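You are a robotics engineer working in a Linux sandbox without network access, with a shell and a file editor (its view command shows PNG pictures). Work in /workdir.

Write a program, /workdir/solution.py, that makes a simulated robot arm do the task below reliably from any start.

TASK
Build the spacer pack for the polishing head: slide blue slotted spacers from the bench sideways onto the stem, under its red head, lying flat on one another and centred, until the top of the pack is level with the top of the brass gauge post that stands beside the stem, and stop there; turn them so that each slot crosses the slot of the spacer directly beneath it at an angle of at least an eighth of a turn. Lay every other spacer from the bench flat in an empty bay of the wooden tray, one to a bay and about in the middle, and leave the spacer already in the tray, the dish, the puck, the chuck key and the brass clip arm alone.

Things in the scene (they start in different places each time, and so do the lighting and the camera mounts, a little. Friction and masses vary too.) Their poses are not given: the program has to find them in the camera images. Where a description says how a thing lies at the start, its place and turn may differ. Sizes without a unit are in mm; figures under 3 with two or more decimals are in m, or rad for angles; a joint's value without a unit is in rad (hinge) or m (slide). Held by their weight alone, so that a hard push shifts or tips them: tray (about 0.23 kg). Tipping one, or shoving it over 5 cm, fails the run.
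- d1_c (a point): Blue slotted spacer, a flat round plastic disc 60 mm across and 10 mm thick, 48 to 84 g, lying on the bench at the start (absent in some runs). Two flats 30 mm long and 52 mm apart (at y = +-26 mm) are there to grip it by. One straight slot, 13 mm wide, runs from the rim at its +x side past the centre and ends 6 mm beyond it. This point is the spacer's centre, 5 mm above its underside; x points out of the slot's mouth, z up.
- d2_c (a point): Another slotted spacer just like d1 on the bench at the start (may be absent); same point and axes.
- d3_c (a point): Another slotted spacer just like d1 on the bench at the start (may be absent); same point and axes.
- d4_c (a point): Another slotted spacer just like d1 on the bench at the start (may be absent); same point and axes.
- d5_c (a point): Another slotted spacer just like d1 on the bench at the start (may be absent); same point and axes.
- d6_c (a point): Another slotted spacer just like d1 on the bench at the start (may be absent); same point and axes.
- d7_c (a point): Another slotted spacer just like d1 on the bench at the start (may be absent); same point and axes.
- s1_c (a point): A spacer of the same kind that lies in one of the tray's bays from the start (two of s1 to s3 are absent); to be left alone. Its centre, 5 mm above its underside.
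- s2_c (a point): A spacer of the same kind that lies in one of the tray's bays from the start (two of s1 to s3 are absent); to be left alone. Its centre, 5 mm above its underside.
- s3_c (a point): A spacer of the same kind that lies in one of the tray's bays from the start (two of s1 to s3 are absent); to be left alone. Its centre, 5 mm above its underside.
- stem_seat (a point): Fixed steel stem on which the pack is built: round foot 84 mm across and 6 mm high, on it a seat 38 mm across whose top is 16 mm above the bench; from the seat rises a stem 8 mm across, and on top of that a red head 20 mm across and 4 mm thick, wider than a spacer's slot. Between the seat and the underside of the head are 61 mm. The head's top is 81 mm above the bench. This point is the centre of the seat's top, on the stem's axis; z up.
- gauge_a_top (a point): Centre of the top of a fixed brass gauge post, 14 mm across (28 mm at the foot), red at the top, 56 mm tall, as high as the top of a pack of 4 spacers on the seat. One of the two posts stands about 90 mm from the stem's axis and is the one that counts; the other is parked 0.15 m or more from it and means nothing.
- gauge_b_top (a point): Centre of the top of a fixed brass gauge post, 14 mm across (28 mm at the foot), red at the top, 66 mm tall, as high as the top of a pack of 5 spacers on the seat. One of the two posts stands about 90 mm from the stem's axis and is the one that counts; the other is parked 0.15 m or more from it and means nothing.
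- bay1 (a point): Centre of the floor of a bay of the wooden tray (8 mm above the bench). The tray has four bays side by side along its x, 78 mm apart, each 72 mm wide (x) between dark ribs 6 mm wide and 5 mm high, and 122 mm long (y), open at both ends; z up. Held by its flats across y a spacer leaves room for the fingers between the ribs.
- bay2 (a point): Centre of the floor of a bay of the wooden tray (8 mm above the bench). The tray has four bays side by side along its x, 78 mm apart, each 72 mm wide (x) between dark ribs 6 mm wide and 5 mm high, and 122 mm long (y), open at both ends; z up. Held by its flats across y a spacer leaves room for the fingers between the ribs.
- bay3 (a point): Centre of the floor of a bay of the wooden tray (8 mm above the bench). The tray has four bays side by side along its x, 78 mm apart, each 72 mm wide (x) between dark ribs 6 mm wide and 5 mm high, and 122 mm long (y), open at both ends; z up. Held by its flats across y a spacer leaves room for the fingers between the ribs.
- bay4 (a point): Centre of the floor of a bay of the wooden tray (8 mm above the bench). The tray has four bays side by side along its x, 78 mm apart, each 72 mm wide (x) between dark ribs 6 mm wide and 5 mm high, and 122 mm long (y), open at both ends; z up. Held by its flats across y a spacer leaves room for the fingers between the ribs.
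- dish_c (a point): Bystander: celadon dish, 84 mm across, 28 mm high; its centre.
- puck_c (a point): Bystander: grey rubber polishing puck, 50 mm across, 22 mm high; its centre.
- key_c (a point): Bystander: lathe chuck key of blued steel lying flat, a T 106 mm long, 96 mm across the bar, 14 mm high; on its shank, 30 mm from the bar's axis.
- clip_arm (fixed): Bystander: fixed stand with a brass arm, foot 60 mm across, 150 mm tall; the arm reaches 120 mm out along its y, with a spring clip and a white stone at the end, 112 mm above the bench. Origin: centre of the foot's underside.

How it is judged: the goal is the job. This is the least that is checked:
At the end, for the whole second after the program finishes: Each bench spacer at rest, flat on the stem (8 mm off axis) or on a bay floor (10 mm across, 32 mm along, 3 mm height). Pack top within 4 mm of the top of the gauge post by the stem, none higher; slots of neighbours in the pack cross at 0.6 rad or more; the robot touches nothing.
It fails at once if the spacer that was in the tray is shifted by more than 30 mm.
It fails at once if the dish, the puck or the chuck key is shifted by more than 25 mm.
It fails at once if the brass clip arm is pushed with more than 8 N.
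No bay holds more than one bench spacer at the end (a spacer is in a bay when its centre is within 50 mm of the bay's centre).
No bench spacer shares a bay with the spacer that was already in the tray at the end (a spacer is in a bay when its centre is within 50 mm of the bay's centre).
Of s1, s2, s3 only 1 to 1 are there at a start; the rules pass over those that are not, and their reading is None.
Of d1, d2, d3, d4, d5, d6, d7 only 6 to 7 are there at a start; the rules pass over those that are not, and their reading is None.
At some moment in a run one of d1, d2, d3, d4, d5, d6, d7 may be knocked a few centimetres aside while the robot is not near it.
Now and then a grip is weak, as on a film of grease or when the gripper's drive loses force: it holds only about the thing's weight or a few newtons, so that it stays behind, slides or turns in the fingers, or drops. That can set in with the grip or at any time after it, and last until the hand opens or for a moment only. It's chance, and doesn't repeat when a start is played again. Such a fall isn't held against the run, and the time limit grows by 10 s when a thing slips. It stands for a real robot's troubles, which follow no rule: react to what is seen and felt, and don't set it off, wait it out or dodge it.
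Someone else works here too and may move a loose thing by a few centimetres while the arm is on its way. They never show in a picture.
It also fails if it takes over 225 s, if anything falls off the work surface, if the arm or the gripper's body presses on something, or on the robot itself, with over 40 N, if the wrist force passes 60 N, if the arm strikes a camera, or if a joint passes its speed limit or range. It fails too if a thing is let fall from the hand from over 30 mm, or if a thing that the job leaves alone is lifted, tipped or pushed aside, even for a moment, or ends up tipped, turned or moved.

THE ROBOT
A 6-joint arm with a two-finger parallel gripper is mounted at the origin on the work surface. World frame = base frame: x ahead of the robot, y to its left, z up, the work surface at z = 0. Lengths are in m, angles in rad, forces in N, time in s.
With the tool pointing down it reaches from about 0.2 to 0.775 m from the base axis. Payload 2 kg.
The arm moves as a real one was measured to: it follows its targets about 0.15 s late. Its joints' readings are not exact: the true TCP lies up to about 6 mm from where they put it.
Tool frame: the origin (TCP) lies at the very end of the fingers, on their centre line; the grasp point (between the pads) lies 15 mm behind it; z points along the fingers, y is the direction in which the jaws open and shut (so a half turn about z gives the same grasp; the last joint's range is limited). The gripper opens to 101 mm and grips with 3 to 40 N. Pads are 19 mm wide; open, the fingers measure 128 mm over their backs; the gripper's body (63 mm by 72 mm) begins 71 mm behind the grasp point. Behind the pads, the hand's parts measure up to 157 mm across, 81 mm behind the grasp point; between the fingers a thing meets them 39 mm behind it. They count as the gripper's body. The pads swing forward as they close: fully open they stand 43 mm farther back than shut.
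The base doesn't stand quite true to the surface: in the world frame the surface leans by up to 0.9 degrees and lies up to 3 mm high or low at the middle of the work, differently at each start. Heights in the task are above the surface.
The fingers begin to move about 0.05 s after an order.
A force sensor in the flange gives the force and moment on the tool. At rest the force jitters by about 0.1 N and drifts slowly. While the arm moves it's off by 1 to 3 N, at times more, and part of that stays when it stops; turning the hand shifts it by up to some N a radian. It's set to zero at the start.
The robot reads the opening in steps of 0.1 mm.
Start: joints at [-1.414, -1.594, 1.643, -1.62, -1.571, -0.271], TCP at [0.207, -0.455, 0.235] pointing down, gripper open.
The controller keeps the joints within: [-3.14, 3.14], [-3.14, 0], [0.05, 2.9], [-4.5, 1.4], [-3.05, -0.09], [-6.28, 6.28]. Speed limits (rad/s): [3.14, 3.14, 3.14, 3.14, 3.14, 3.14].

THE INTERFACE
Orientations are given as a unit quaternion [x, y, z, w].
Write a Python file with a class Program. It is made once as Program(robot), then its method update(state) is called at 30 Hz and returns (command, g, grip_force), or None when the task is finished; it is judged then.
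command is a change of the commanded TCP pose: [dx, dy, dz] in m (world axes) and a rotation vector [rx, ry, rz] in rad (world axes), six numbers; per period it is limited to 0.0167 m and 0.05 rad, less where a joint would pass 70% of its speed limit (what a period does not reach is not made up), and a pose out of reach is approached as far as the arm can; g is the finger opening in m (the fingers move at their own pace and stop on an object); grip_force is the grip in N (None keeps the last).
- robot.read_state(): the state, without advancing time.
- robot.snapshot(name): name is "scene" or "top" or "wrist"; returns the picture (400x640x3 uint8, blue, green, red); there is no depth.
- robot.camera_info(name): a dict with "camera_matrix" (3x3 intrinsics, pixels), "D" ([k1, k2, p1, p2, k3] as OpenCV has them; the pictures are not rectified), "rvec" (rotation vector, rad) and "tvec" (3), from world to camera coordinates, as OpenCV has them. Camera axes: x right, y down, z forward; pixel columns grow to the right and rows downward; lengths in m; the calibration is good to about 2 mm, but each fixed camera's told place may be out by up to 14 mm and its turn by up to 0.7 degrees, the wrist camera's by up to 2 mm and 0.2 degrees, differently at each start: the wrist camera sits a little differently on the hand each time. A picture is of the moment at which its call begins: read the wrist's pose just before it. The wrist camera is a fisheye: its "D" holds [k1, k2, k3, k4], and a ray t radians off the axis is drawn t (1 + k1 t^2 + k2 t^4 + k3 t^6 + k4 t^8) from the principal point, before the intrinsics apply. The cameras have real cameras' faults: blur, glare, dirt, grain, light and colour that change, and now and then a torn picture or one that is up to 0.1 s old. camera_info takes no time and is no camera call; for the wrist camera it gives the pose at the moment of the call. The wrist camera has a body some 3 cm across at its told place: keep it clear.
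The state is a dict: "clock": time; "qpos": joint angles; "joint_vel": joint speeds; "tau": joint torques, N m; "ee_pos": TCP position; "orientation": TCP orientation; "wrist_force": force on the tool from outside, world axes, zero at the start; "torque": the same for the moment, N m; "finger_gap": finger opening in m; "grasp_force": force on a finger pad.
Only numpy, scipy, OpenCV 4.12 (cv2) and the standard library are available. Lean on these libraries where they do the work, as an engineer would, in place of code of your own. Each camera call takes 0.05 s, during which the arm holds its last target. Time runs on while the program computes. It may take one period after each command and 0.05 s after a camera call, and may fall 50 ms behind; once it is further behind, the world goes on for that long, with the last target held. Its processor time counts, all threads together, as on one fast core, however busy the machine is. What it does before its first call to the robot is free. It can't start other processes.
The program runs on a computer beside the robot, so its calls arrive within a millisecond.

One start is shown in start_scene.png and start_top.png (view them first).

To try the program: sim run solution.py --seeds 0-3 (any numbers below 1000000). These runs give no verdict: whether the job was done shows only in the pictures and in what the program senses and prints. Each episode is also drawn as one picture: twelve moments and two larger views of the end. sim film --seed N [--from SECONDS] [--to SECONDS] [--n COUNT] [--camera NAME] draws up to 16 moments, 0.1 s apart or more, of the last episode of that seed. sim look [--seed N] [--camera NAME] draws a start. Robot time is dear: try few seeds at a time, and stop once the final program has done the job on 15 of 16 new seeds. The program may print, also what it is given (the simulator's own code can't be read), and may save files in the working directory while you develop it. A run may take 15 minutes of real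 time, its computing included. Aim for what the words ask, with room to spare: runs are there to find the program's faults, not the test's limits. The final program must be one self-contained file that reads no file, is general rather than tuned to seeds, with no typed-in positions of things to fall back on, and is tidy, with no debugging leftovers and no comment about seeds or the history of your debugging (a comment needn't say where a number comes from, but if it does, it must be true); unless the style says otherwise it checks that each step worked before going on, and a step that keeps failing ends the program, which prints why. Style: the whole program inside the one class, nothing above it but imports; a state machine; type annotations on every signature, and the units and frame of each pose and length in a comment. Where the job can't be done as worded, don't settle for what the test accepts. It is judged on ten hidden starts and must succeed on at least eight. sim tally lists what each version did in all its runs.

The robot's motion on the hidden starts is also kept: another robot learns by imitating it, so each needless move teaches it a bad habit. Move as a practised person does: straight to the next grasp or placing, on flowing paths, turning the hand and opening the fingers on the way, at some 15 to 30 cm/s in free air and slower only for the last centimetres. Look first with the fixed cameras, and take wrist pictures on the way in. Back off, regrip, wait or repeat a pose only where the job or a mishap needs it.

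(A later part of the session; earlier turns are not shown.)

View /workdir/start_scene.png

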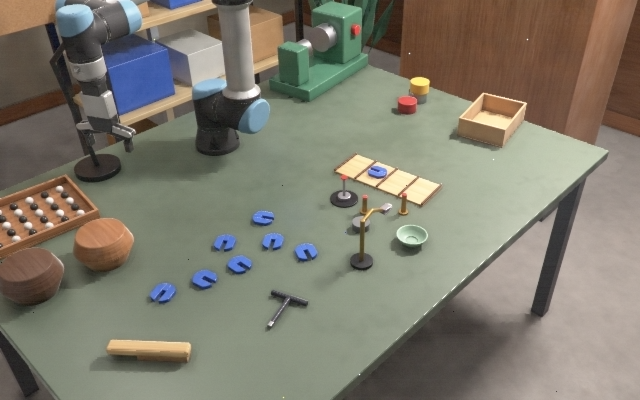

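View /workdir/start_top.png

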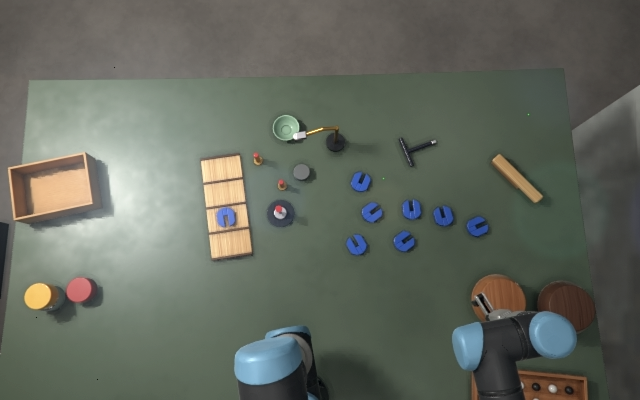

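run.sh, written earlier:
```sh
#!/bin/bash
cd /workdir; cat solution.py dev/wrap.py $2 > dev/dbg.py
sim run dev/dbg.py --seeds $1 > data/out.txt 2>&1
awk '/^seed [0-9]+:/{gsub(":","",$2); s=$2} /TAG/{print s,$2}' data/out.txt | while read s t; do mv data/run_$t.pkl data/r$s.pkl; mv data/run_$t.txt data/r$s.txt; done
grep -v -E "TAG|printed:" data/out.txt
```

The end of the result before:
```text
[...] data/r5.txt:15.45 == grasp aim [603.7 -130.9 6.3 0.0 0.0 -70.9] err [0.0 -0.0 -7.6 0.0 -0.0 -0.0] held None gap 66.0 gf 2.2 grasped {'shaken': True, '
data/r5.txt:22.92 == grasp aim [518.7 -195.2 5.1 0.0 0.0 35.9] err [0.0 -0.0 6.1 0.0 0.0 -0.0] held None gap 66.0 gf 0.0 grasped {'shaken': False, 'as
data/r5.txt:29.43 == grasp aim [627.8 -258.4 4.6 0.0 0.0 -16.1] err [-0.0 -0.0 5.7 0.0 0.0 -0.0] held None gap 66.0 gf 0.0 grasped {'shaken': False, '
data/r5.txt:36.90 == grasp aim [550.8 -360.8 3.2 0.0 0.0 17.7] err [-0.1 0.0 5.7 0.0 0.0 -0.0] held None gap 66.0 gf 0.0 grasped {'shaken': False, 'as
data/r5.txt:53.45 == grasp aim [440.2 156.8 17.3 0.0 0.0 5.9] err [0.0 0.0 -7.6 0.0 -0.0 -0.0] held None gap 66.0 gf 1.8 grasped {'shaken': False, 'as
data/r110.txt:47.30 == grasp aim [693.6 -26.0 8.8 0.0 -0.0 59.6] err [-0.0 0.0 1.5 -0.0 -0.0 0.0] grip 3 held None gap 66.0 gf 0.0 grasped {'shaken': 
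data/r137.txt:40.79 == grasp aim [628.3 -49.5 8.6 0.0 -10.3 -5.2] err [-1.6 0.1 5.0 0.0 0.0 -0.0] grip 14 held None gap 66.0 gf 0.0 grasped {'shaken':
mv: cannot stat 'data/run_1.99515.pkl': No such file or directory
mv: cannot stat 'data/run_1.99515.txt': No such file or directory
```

```bash
cd /workdir && wc -l solution.py && sed -n 1,480p solution.py
```

```bash
cd /workdir && sed -n 480,900p solution.py
```

```bash
cd /workdir && sed -n 900,1400p solution.py
```

```bash
cd /workdir && cat dev/wrap.py dev/run.sh dev/show.py dev/l.py dev/ed.py; cat data/r113.txt | head -200; sim tally
```

```text
1400 solution.py
from collections import Counter, deque
from itertools import product
from types import SimpleNamespace as Record
from typing import Any, Callable, Generator

import cv2
import numpy as np
from scipy.optimize import linear_sum_assignment
from scipy.spatial.distance import cdist
from scipy.spatial.transform import Rotation


class Program:
    """Builds the spacer pack on the stem and lays the other spacers in the tray.

    Lengths are in m, angles in rad, forces in N and times in s. Positions are in the world
    (robot base) frame unless a comment says otherwise. A "pose" is [x, y, z, roll, pitch, yaw].
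    The arm is steered by the "grip frame": the frame that a well gripped spacer has (origin at
    its centre, x out of its slot, z up). A "plan" is a picture redrawn on a level plane, with
    rows along world x and columns along world y.

    Each state is a generator that yields once per control period and returns the next state.
    """

    Step = Generator[None, None, str]

    # Things (m).
    RADIUS, FLATS, THICK = 0.030, 0.052, 0.010      # spacer
    SLOT, SLOT_END = 0.013, 0.006                   # slot's width, and its end beyond the centre
    SEAT, HEAD = 0.016, 0.081                       # tops of seat and head above the bench
    POSTS = {4: 0.056, 5: 0.066}                    # spacers in the pack: height of the post
    POST_RING = 0.090                               # from the stem's axis to the post that counts
    BAY_PITCH, BAY_FLOOR = 0.078, 0.008             # along the tray's x; above the bench
    TRAY_HALF = (0.159, 0.061)                      # half sizes along the tray's x and y
    CLIP_ARM = ((0.0, 0.012, 0.0, 0.155), (0.025, 0.012, 0.14, 0.157), (0.045, 0.012, 0.14, 0.157),
                (0.067, 0.012, 0.125, 0.147), (0.088, 0.016, 0.1, 0.13), (0.105, 0.016, 0.1, 0.125),
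                (0.120, 0.016, 0.1, 0.125))         # way out from the pole, radius, bottom, top

    UP = np.array([0.0, 0.0, 1.0, 0.0, 0.0, 0.0])   # one metre upward, as a change of pose

    # Hand.
    LEAN = 0.175                                    # rad back: keeps the camera above the clip arm
    FINGERTIP = (-0.0015, 0.0, -0.001)              # m, grip frame: middle of the fingers' ends
    PAD = 0.009                                     # m from there to their front and back corners
    SOLE = 0.0025                                   # m from their lowest corner to a spacer's underside
    SPREAD, SQUEEZE = 0.014, 0.004                  # m of opening over and under a spacer's width
    GRIP = 18.0                                     # N
    OUTLINE = ((235, 222), (262, 222), (272, 290), (320, 345), (368, 290), (378, 222), (405, 222),
               (430, 226), (445, 272), (505, 280), (505, 335), (465, 400), (175, 400), (135, 335),
               (135, 280), (195, 272), (210, 226))  # px: what the fingers hide in a wrist picture

    # Motion.
    SPEEDS = ((0.0, 0.01, 0.05, 0.12), (0.02, 0.05, 0.085, 0.26))   # m still to go: m/s
    ACCELERATION = 0.8                              # m/s^2
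    TURN_ARM = 0.22                                 # m of path that one rad of turn counts as
    SMOOTHING = 0.04                                # s, each of two lags on the steered pose
    ENTRY = 0.060                                   # m before the stem's axis where a slide begins
    HOVER = 0.0065                                  # m above its rest at which a spacer arrives
    CROSSING = 1.15                                 # rad: least angle between neighbouring slots
    CREEP = {"spacer": 0.014, "fingers": 0.009}     # m/s while feeling for contact with these
    TOUCH, BUMP = 2.0, 9.0                          # N: setting down; striking something
    TRIES = 5                                       # failures of one kind with one spacer

    # Vision.
    CELL = 0.0025                                   # m per cell of a plan
    BENCH = (np.array([0.5, 0.0]), (0.375, 0.65))   # m: centre and half sizes of the area searched
    SHUTTER = 0.2                                   # s between wrist pictures
    BULGE = 0.0045                                  # m that a spacer may seem to stick out of the pack
    KNOWN = 0.0015                                  # m: standard error of a height known well enough
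    RANGE_ERROR = 0.02                              # share by which a fit misjudges the distance
    MEMORY = 7                                      # earlier sightings kept of a thing
    FLAT = np.array([0.01, 0.01, 0.008, 0.01, 0.01, 0.3])       # pose spread of a level thing
    ASKEW = np.array([0.01, 0.01, 0.012, 0.15, 0.15, 0.3])      # pose spread of a fallen spacer

    def __init__(self, robot: Any) -> None:
        cv2.setNumThreads(1)
        self.robot = robot
        self.states = {"survey": self._survey, "choose": self._choose, "reach": self._reach,
                       "feel": self._feel, "grasp": self._grasp, "thread": self._thread,
                       "stow": self._stow, "set_aside": self._set_aside, "lower": self._lower,
                       "release": self._release, "recover": self._recover,
                       "square": self._square, "search": self._search, "verify": self._verify}
        self._build_models()

        self.spacers: list[Record] = []             # those that lay on the bench at the start
        self.pack: list[Record] = []                # those on the stem, lowest first
        self.target: Record | None = None           # the one being fetched or carried
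        self.held: np.ndarray | None = None         # its pose in the grip frame while gripped
        self.grasped = Record()                     # how it was taken, see _grasp
        self.grip = Record()                        # the grip chosen for it, see _best_grip
        self.bulge = (0.0, 0.0)                     # see _pack_bulge
        self.job = ""                               # where it goes: "pack", "bay" or "bench"
        self.rest = np.zeros(6)                     # the pose in which it is to lie there
        self.asides: list[float] = []               # m, grip frame: y at which held spacers appear
        self.shifts = {"top": np.zeros(2), "scene": np.zeros(2)}    # m, added to told places
        self.soundings: list[np.ndarray] = []       # what touch told of the bench, see _bench
        self.head = self._new_track()               # sightings of the stem's head
        self.post_rays: list[np.ndarray] = []       # see _sight_post
        self.anchored = False                       # whether the wrist camera has set the map right
        self.failures: Counter[tuple] = Counter()
        self.pictured = -1.0                        # clock at the last wrist picture

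        self.now = robot.read_state()
        self.sent = self._tcp(self.now)             # 4x4: the TCP pose the controller aims at
        self.aim = self._pose(self.sent @ np.linalg.inv(self.tool))     # grip frame's pose
        self.lags = [self.aim.copy(), self.aim.copy()]
        self.trail: deque[np.ndarray] = deque([self.aim.copy()], maxlen=5)  # its measured poses
        self.force_zero = np.zeros(3)
        self.opening = self.FLATS + self.SPREAD
        self.period = 0.0
        self.step = self.states["survey"]()

    def update(self, state: dict) -> tuple[np.ndarray, float, float] | None:
        self.period = float(np.clip(state["clock"] - self.now["clock"], 1 / 30, 2 / 30))
        self.force_zero += 0.1 * (self.now["wrist_force"] - self.force_zero)
        self.now = state
        self.trail.append(self._pose(self._tcp(state) @ np.linalg.inv(self.tool), self.aim[5]))
        while True:
            try:
                next(self.step)
                return self._command(), self.opening, self.GRIP
            except StopIteration as end:
                if end.value == "done":
                    return None
                self.step = self.states[end.value]()

    # ------------------------------------------------------------------ states

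    def _survey(self) -> Step:
        """Maps the bench with the fixed cameras."""
        yield
        views = [self._look(name, 3) for name in self.shifts]
        found = [self._find_spacers(view, *self.BENCH, self.THICK) for view in views]
        pairs = (found[1][:, None, :2] - found[0][None, :, :2]).reshape(-1, 2)
        pairs = pairs[np.linalg.norm(pairs, axis=1) < 0.08]
        if len(pairs) < 3:
            return self._retry("the fixed cameras do not show the same spacers", "survey")
        alike = cdist(pairs, pairs) < 0.015
        discord = pairs[alike[alike.sum(1).argmax()]].mean(0)       # m, scene less top
        for name, view, rows, share in zip(self.shifts, views, found, (0.35, -0.65)):
            self.shifts[name] += share * discord
            view.eye[:2] += share * discord
            rows[:, :2] += share * discord

        self.tray, fit = self._find_tray(views, *self.BENCH, np.arange(-18, 18) * np.pi / 36)
        if fit < 0.3:
            return self._retry("the tray is not to be seen", "survey")
        bays = self._bays(self.tray)
        self.taken_bay = int(np.argmax([
            sum(self._plan(view, self._tint(view, "blue"), bay, (0.02, 0.02), 0.018).mean()
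                for view in views) for bay in bays]))
        seen = [pose for pose in self._merge(found) if not self._over_tray(pose)]
        if len(seen) < min(self.POSTS) or not self._find_fixtures(views, np.array(seen)):
            return self._retry("the stem, its post or the spacers are not to be seen", "survey")
        self.spacers = [self._new_spacer(pose) for pose in seen]
        self.clutter = self._find_clutter(views[0])
        return "choose"

    def _choose(self) -> Step:
        """Picks the spacer to fetch next: one with room for the fingers, and on the way."""
        yield from ()
        loose = [spacer for spacer in self.spacers if spacer.place == "bench"]
        if not loose:
            return "verify"
        if len(self.pack) >= min(self.POSTS) and self._pack_size() is None:
            return self._retry("the post's height is unclear", "search")
        self.job = "pack" if len(self.pack) < (self._pack_size() or max(self.POSTS)) else "bay"
        end = self.stem if self.job == "pack" else self.tray

        def effort(spacer: Record) -> float:
            way = cdist([spacer.pose[:2]], [self.aim[:2], end[:2]])[0] @ (1.0, 0.5)
            return way + self._best_grip(spacer).cost + max(spacer.misses - 1, 0) - 0.5 * spacer.fallen

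        self.target = min(loose, key=effort)
        return "reach"

    def _reach(self) -> Step:
        """Brings the open fingers round the target, following it in wrist pictures."""
        spacer, track = self.target, self._new_track()
        grip = self.grip = self._best_grip(spacer)
        self.opening = grip.opening
        self.head = self._new_track()

        def goal() -> np.ndarray:
            return self._grip_pose(spacer, grip)

        def watch(left: float) -> str:
            if left > 0.004 and self._picture_due(spacer.pose):
                view, before = self._look("wrist"), spacer.pose.copy()
                self._sight_stem(view)
                self._sight_spacer(view, spacer, track)
                jump = spacer.pose[:2] - before[:2]
                if not self.anchored and track.sightings:
                    self.anchored = True
                    self._shift_map(jump, spacer)
                elif np.linalg.norm(jump) > 0.006:
                    if left < 0.045 or self._best_grip(spacer).kind != grip.kind:
                        return "moved"
            if not self._sure(track, 0.7):
                return "wait"
            if spacer.bay >= 0 and self._in_its_bay(spacer):
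                return "in place"
            return "creep" if left < 0.025 and (grip.tight or self._raised(spacer)) else "go"

        outcome = yield from self._follow(self._route(goal, 0.08), watch, 0.025)
        if outcome == "in place":
            spacer.place, spacer.fallen = "bay", False
            return "choose"
        if outcome == "moved":
            return self._retry("the spacer has moved", "reach")
        if outcome != "arrived":
            spacer.misses += 1
            if spacer.rumoured:
                self.spacers.remove(spacer)
            return self._retry(f"reaching for a spacer: {outcome}", "search")
        if spacer.rumoured and self.pack and np.linalg.norm(spacer.pose[:2] - self.stem[:2]) < 0.16:
            print("the top spacer has come off the pack")
            self.spacers.remove(self.pack.pop())
            self.job = "pack"
        spacer.rumoured = False
        known = self._bench(spacer.pose)[1] < self.KNOWN
        return "grasp" if known and not spacer.misses and not self._raised(spacer) else "feel"

    def _feel(self) -> Step:
        """Finds by touch the height of what the target lies on, where sight alone is not enough."""
        spacer, raised = self.target, self._raised(self.target)
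        heel = self._heel(self.opening, self.aim[4])
        deepest = spacer.pose[2] - self.THICK / 2 - (0.003 if raised else 0.012) - heel
        if (yield from self._creep_down(deepest, self.CREEP["fingers"])):
            level = self.trail[-1][2] + heel
            spacer.pose[2] = min(level + self.THICK / 2, spacer.pose[2] + 0.002 if raised else np.inf)
            if not raised:
                self.soundings.append(np.r_[1.0, spacer.pose[:2] - self.BENCH[0], level])
            self._halt(np.r_[self.aim[:2], level + self.SOLE - self._heel(self.grip.width, self.aim[4]), self.aim[3:]])
        elif raised:
            self.aim = self._grip_pose(spacer, self.grip) - 0.001 * self.UP
        else:
            return self._retry("the bench is not where it was seen", "search")
        return "grasp"

    def _grasp(self) -> Step:
        """Shuts the fingers, unless the pack needs mending first, and checks the hold by its width."""
        spacer, grip = self.target, self.grip
        if self.job == "pack" and self.pack and not spacer.fallen:
            mend = self._check_pack(["top"])
            if mend in ("square", "choose"):
                return self._retry("the pack has been disturbed", mend)
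        yield from self._settle(0.0015)
        self.opening = grip.width - self.SQUEEZE
        began, gap, zero = self.now["clock"], np.inf, self.force_zero[2]
        while self.now["clock"] < began + (0.2 if gap - self.now["finger_gap"] < 0.0002 else 1.0):
            gap = self.now["finger_gap"]
            if self.now["wrist_force"][2] - zero > self.BUMP:       # the pads swing onto the bench
                self._halt(self.aim + 0.0004 * self.UP)
            yield
        gap = self.now["finger_gap"]
        if gap < grip.width - (0.0016 if grip.plain else 0.0026):   # pads sink further over an edge
            spacer.misses += 1
            return self._retry("the fingers did not get a full hold", "recover")
        spacer.pose[3:] = 0, 0, self.trail[-1][5] - grip.turn       # the pads have squared it
        self.held = self._pose(np.linalg.inv(self._matrix(self.trail[-1])) @ self._matrix(spacer.pose))
        self.held[1] = np.median(self.asides or [0.0])
        self.grasped = Record(gap=gap, pose=spacer.pose.copy(), shaken=spacer.fallen, askew=0)
        spacer.place, spacer.bay = "hand", -1
        if gap > grip.width + 0.002 or (self.job == "pack" and not grip.plain):
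            return self._retry("a spacer is not held squarely", "set_aside")
        return "thread" if self.job == "pack" else "stow"

    def _thread(self) -> Step:
        """Carries the spacer to the stem and slides it on, a little above the pack."""
        heading, first = self._heading(), self._bench(self.stem)[1] > self.KNOWN
        way_in = np.array([np.cos(heading), np.sin(heading), 0.0])
        self.head = self._new_track()

        def goal() -> np.ndarray:
            self.rest = np.r_[self.stem[:2], self._pack_level(len(self.pack)), 0, 0, heading]
            return self._carry_pose(self.rest, self.HOVER + 0.003 * (first and len(self.pack) < 4))

        def watch(left: float) -> str:
            if 0.01 < left < 0.3 and self._picture_due():
                view = self._look("wrist")
                if left > 0.05:
                    self._sight_held(view)
                self._sight_stem(view, True)
            return self._grip_verdict(self._sure(self.head, 0.7) or left < 0.04)

        def onward() -> np.ndarray:
            return self._round(start, [(np.r_[start[:2], goal()[2], start[3:]], 0.002)], goal())

        start = self.aim.copy()
        straight = heading == start[5] and not self.failures["carrying a spacer: blocked", id(self.target)]
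        route = onward if straight else self._route(goal, 0.105 if first else 0.06, -self.ENTRY * way_in)
        return self._after_carry((yield from self._follow(route, watch, 0.048)), "thread")

    def _stow(self) -> Step:
        """Carries the spacer to the nearest empty bay, to a little above its floor."""
        taken = {self.taken_bay} | {other.bay for other in self.spacers if other.place == "bay"}
        empty = [bay for bay in range(4) if bay not in taken]
        if not empty:
            return self._retry("no bay is empty", "set_aside")
        ways = np.linalg.norm(self._bays(self.tray)[empty] - self.aim[:2], axis=1)
        bay = self.target.bay = empty[int(ways.argmin())]
        self.tray[2] = self._bench(self._bays(self.tray)[bay])[0] + self.BAY_FLOOR
        floor, track = self.tray[2], self._new_track()

        def goal() -> np.ndarray:
            yaw = self.tray[5] - self.grip.turn
            self.rest = np.r_[self._bays(self.tray)[bay], floor + self.THICK / 2, 0, 0, yaw]
            return self._carry_pose(self.rest, self.HOVER + 0.001)

        def watch(left: float) -> str:
            if 0.01 < left < 0.25 and self._picture_due():
                view = self._look("wrist")
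                if self.grip.plain:
                    self._sight_held(view)
                self._sight_tray(view, floor, track)
            return self._grip_verdict(self._sure(track, 2.0))

        route = self._route(goal, 0.07)
        return self._after_carry((yield from self._follow(route, watch, 0.02)), "stow")

    def _set_aside(self) -> Step:
        """Carries a badly held spacer to a clear place, to be gripped afresh."""
        self.job, self.target.bay = "bench", -1
        others = self._obstacles(self.target)

        def fitness(home: np.ndarray) -> float:
            room = (np.linalg.norm(others[:, :2] - home[:2], axis=1) - others[:, 2]).min()
            return min(room, 0.055) - 0.02 * np.linalg.norm(home[:2] - self.aim[:2])

        home = max((spacer.home for spacer in self.spacers), key=fitness)
        self.rest = np.r_[home[:2], self._bench(home)[0] + self.THICK / 2, 0, 0, home[5]]
        drooping = 0.025 if self.grasped.askew else 0.0     # m that its rim may hang low

        def goal() -> np.ndarray:
            return self._carry_pose(self.rest, self.HOVER + drooping)

        def watch(left: float) -> str:
            return "go"

        route = self._route(goal, 0.07 + drooping)
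        return self._after_carry((yield from self._follow(route, watch)), "set_aside")

    def _lower(self) -> Step:
        """Sets the spacer down until it is felt to bear, and checks the height at which it does."""
        deepest = self._carry_pose(self.rest, -0.012 if self.job == "pack" and self.pack else -0.006)[2]
        if not (yield from self._creep_down(deepest, self.CREEP["spacer"])):
            self.grasped.shaken = True
            return "release"
        self._halt(np.r_[self.aim[:2], self.trail[-1][2] + 0.0002, self.aim[3:]])
        under = {"pack": self.SEAT + len(self.pack) * self.THICK, "bay": self.BAY_FLOOR, "bench": 0.0}
        rise = self._held_pose()[2] - under[self.job] - self.grasped.pose[2]        # of the bench
        (there, error), here = self._bench(self.rest), self._bench(self.grasped.pose)[0]
        if self.job == "pack" and self.pack and rise - (there - here) < -0.007:
            lost = self.pack.pop()
            lost.place, lost.fallen, lost.pose = "bench", True, self._behind_pack(lost.pose[5])
            return self._retry("the top spacer has come off the pack", "thread")
        if abs(rise - (there - here)) > 0.002 + 3 * error:
            self.grasped.shaken = True
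        if not self.grasped.shaken:
            self.soundings.append(np.r_[0.0, self.rest[:2] - self.grasped.pose[:2], rise])
        return "release"

    def _release(self) -> Step:
        """Lets go, and checks that the spacer lies where it should and that the rest still do."""
        spacer = self.target
        spacer.pose = self._held_pose()
        spacer.pose[2:5] = self._pack_level(len(self.pack)) if self.job == "pack" else self.rest[2], 0, 0
        self.held, self.opening = None, self.grip.width + self.SPREAD
        spacer.place, spacer.fallen = "hand", False
        yield
        self._rescan()
        yield
        if self.job != "bench" and not self._lies_right(spacer):
            spacer.fallen = True
            return self._retry("a spacer did not come to lie right", "recover")
        spacer.place = self.job
        if self.job == "pack":
            self.pack.append(spacer)
        return "choose"

    def _recover(self) -> Step:
        """Opens the hand after losing a spacer, and looks where it went."""
        self.held, self.opening = None, self.FLATS + self.SPREAD
        self.target.place, self.target.fallen = "bench", True
        yield from self._pause(0.4)
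        self._rescan(self.target)
        return "choose"

    def _square(self) -> Step:
        """Pushes spacers that stick out of the pack back on, with the tips of the shut fingers."""
        yaw, out = self.bulge
        for index in reversed(range(len(self.pack))):
            heading = self.pack[index].pose[5]
            if abs(self._wrap(heading - yaw)) > 0.6:
                continue
            way_in = np.array([np.cos(heading), np.sin(heading), 0.0])
            self.head = self._new_track()

            def goal() -> np.ndarray:
                level = self._pack_level(index) - self.THICK / 2 + 0.0005 - self._heel(0.0, 0.0)
                return np.r_[self.stem[:2] - (self.RADIUS + self.PAD + 0.001) * way_in[:2], level, 0, 0, heading]

            def watch(left: float) -> str:
                if self.trail[-1][2] > self._bench(self.aim)[0] + 0.045:
                    self.opening = 0.0
                if 0.005 < left < 0.2 and self._picture_due():
                    self._sight_stem(self._look("wrist"), True)
                return "creep" if left < 0.004 else "go"

            route = self._route(goal, 0.09, -(out + 0.025) * way_in, 0.0)
            outcome = yield from self._follow(route, watch)
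            yield from self._settle(0.0007)
            yield from self._glide([], self.aim - 0.012 * np.r_[way_in, 0, 0, 0])
            if outcome != "arrived":
                return self._retry(f"squaring the pack: {outcome}", "search")
        return "choose"

    def _search(self) -> Step:
        """Draws the hand up and aside, out of the fixed cameras' way, and looks again."""
        self.opening = self.FLATS + self.SPREAD
        yield from self._withdraw(0.18, 0.1)
        yield from self._settle(0.003)
        self._sight_stem(self._look("wrist"))
        self._rescan(self.target)
        return "choose"

    def _verify(self) -> Step:
        """Lifts the hand clear and checks the whole job."""
        yield from self._withdraw(0.11, 0.06)
        mend = self._check_pack(list(self.shifts))
        if mend in ("square", "choose"):
            return self._retry("the pack has been disturbed", mend)
        self._rescan()
        if any(spacer.place == "bench" for spacer in self.spacers):
            return self._retry("a spacer is out of place", "choose")
        if len(self.pack) != self._pack_size():
            return self._retry("the pack is short and no spacer is left in sight", "search")
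        print(f"done: {len(self.pack)} on the stem, {len(self.spacers) - len(self.pack)} in the tray"
              + ("" if mend == "sound" else "; the last look did not show the pack"))
        return "done"

    def _check_pack(self, cameras: list[str]) -> str:
        """Looks at the pack: "sound", "hidden", or the state that mends it."""
        for name in cameras:
            bulge = self._pack_bulge(self._look(name))
            if bulge is not None and bulge[1] > self.BULGE:
                bulge = self._pack_bulge(self._look(name, 3))
            if bulge is None:
                continue
            self.bulge = yaw, out = bulge
            if out > self.RADIUS:
                self.spacers.append(self._new_spacer(self._behind_pack(yaw), True))
                return "choose"
            return "square" if out > self.BULGE else "sound"
        return "hidden"

    def _retry(self, why: str, state: str) -> str:
        """Counts a failure; gives the state that mends it, or ends the program if it recurs."""
        self.failures[why, id(self.target)] += 1
        if self.failures[why, id(self.target)] >= self.TRIES:
            print(f"giving up after {self.TRIES} tries: {why}")
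            return "done"
        print(f"{self.now['clock']:.1f} s: {why}")
        return state

    def _after_carry(self, outcome: str, again: str) -> str:
        """The state that follows a carry with this outcome."""
        if outcome == "arrived":
            return "lower"
        if outcome == "dropped":
            pose = self.target.pose = self._held_pose()
            if np.linalg.norm(pose[:2] - self.rest[:2]) < self.RADIUS and pose[2] < self.rest[2] + 0.015:
                return "release"
            pose[2:5] = self._bench(pose)[0] + self.THICK / 2, 0, 0
            return self._retry("a spacer slipped out of the fingers", "recover")
        self.grasped.shaken = True
        regrip = outcome == "askew" or self.failures["carrying a spacer: blocked", id(self.target)] > 0
        return self._retry(f"carrying a spacer: {outcome}", "set_aside" if regrip else again)
```

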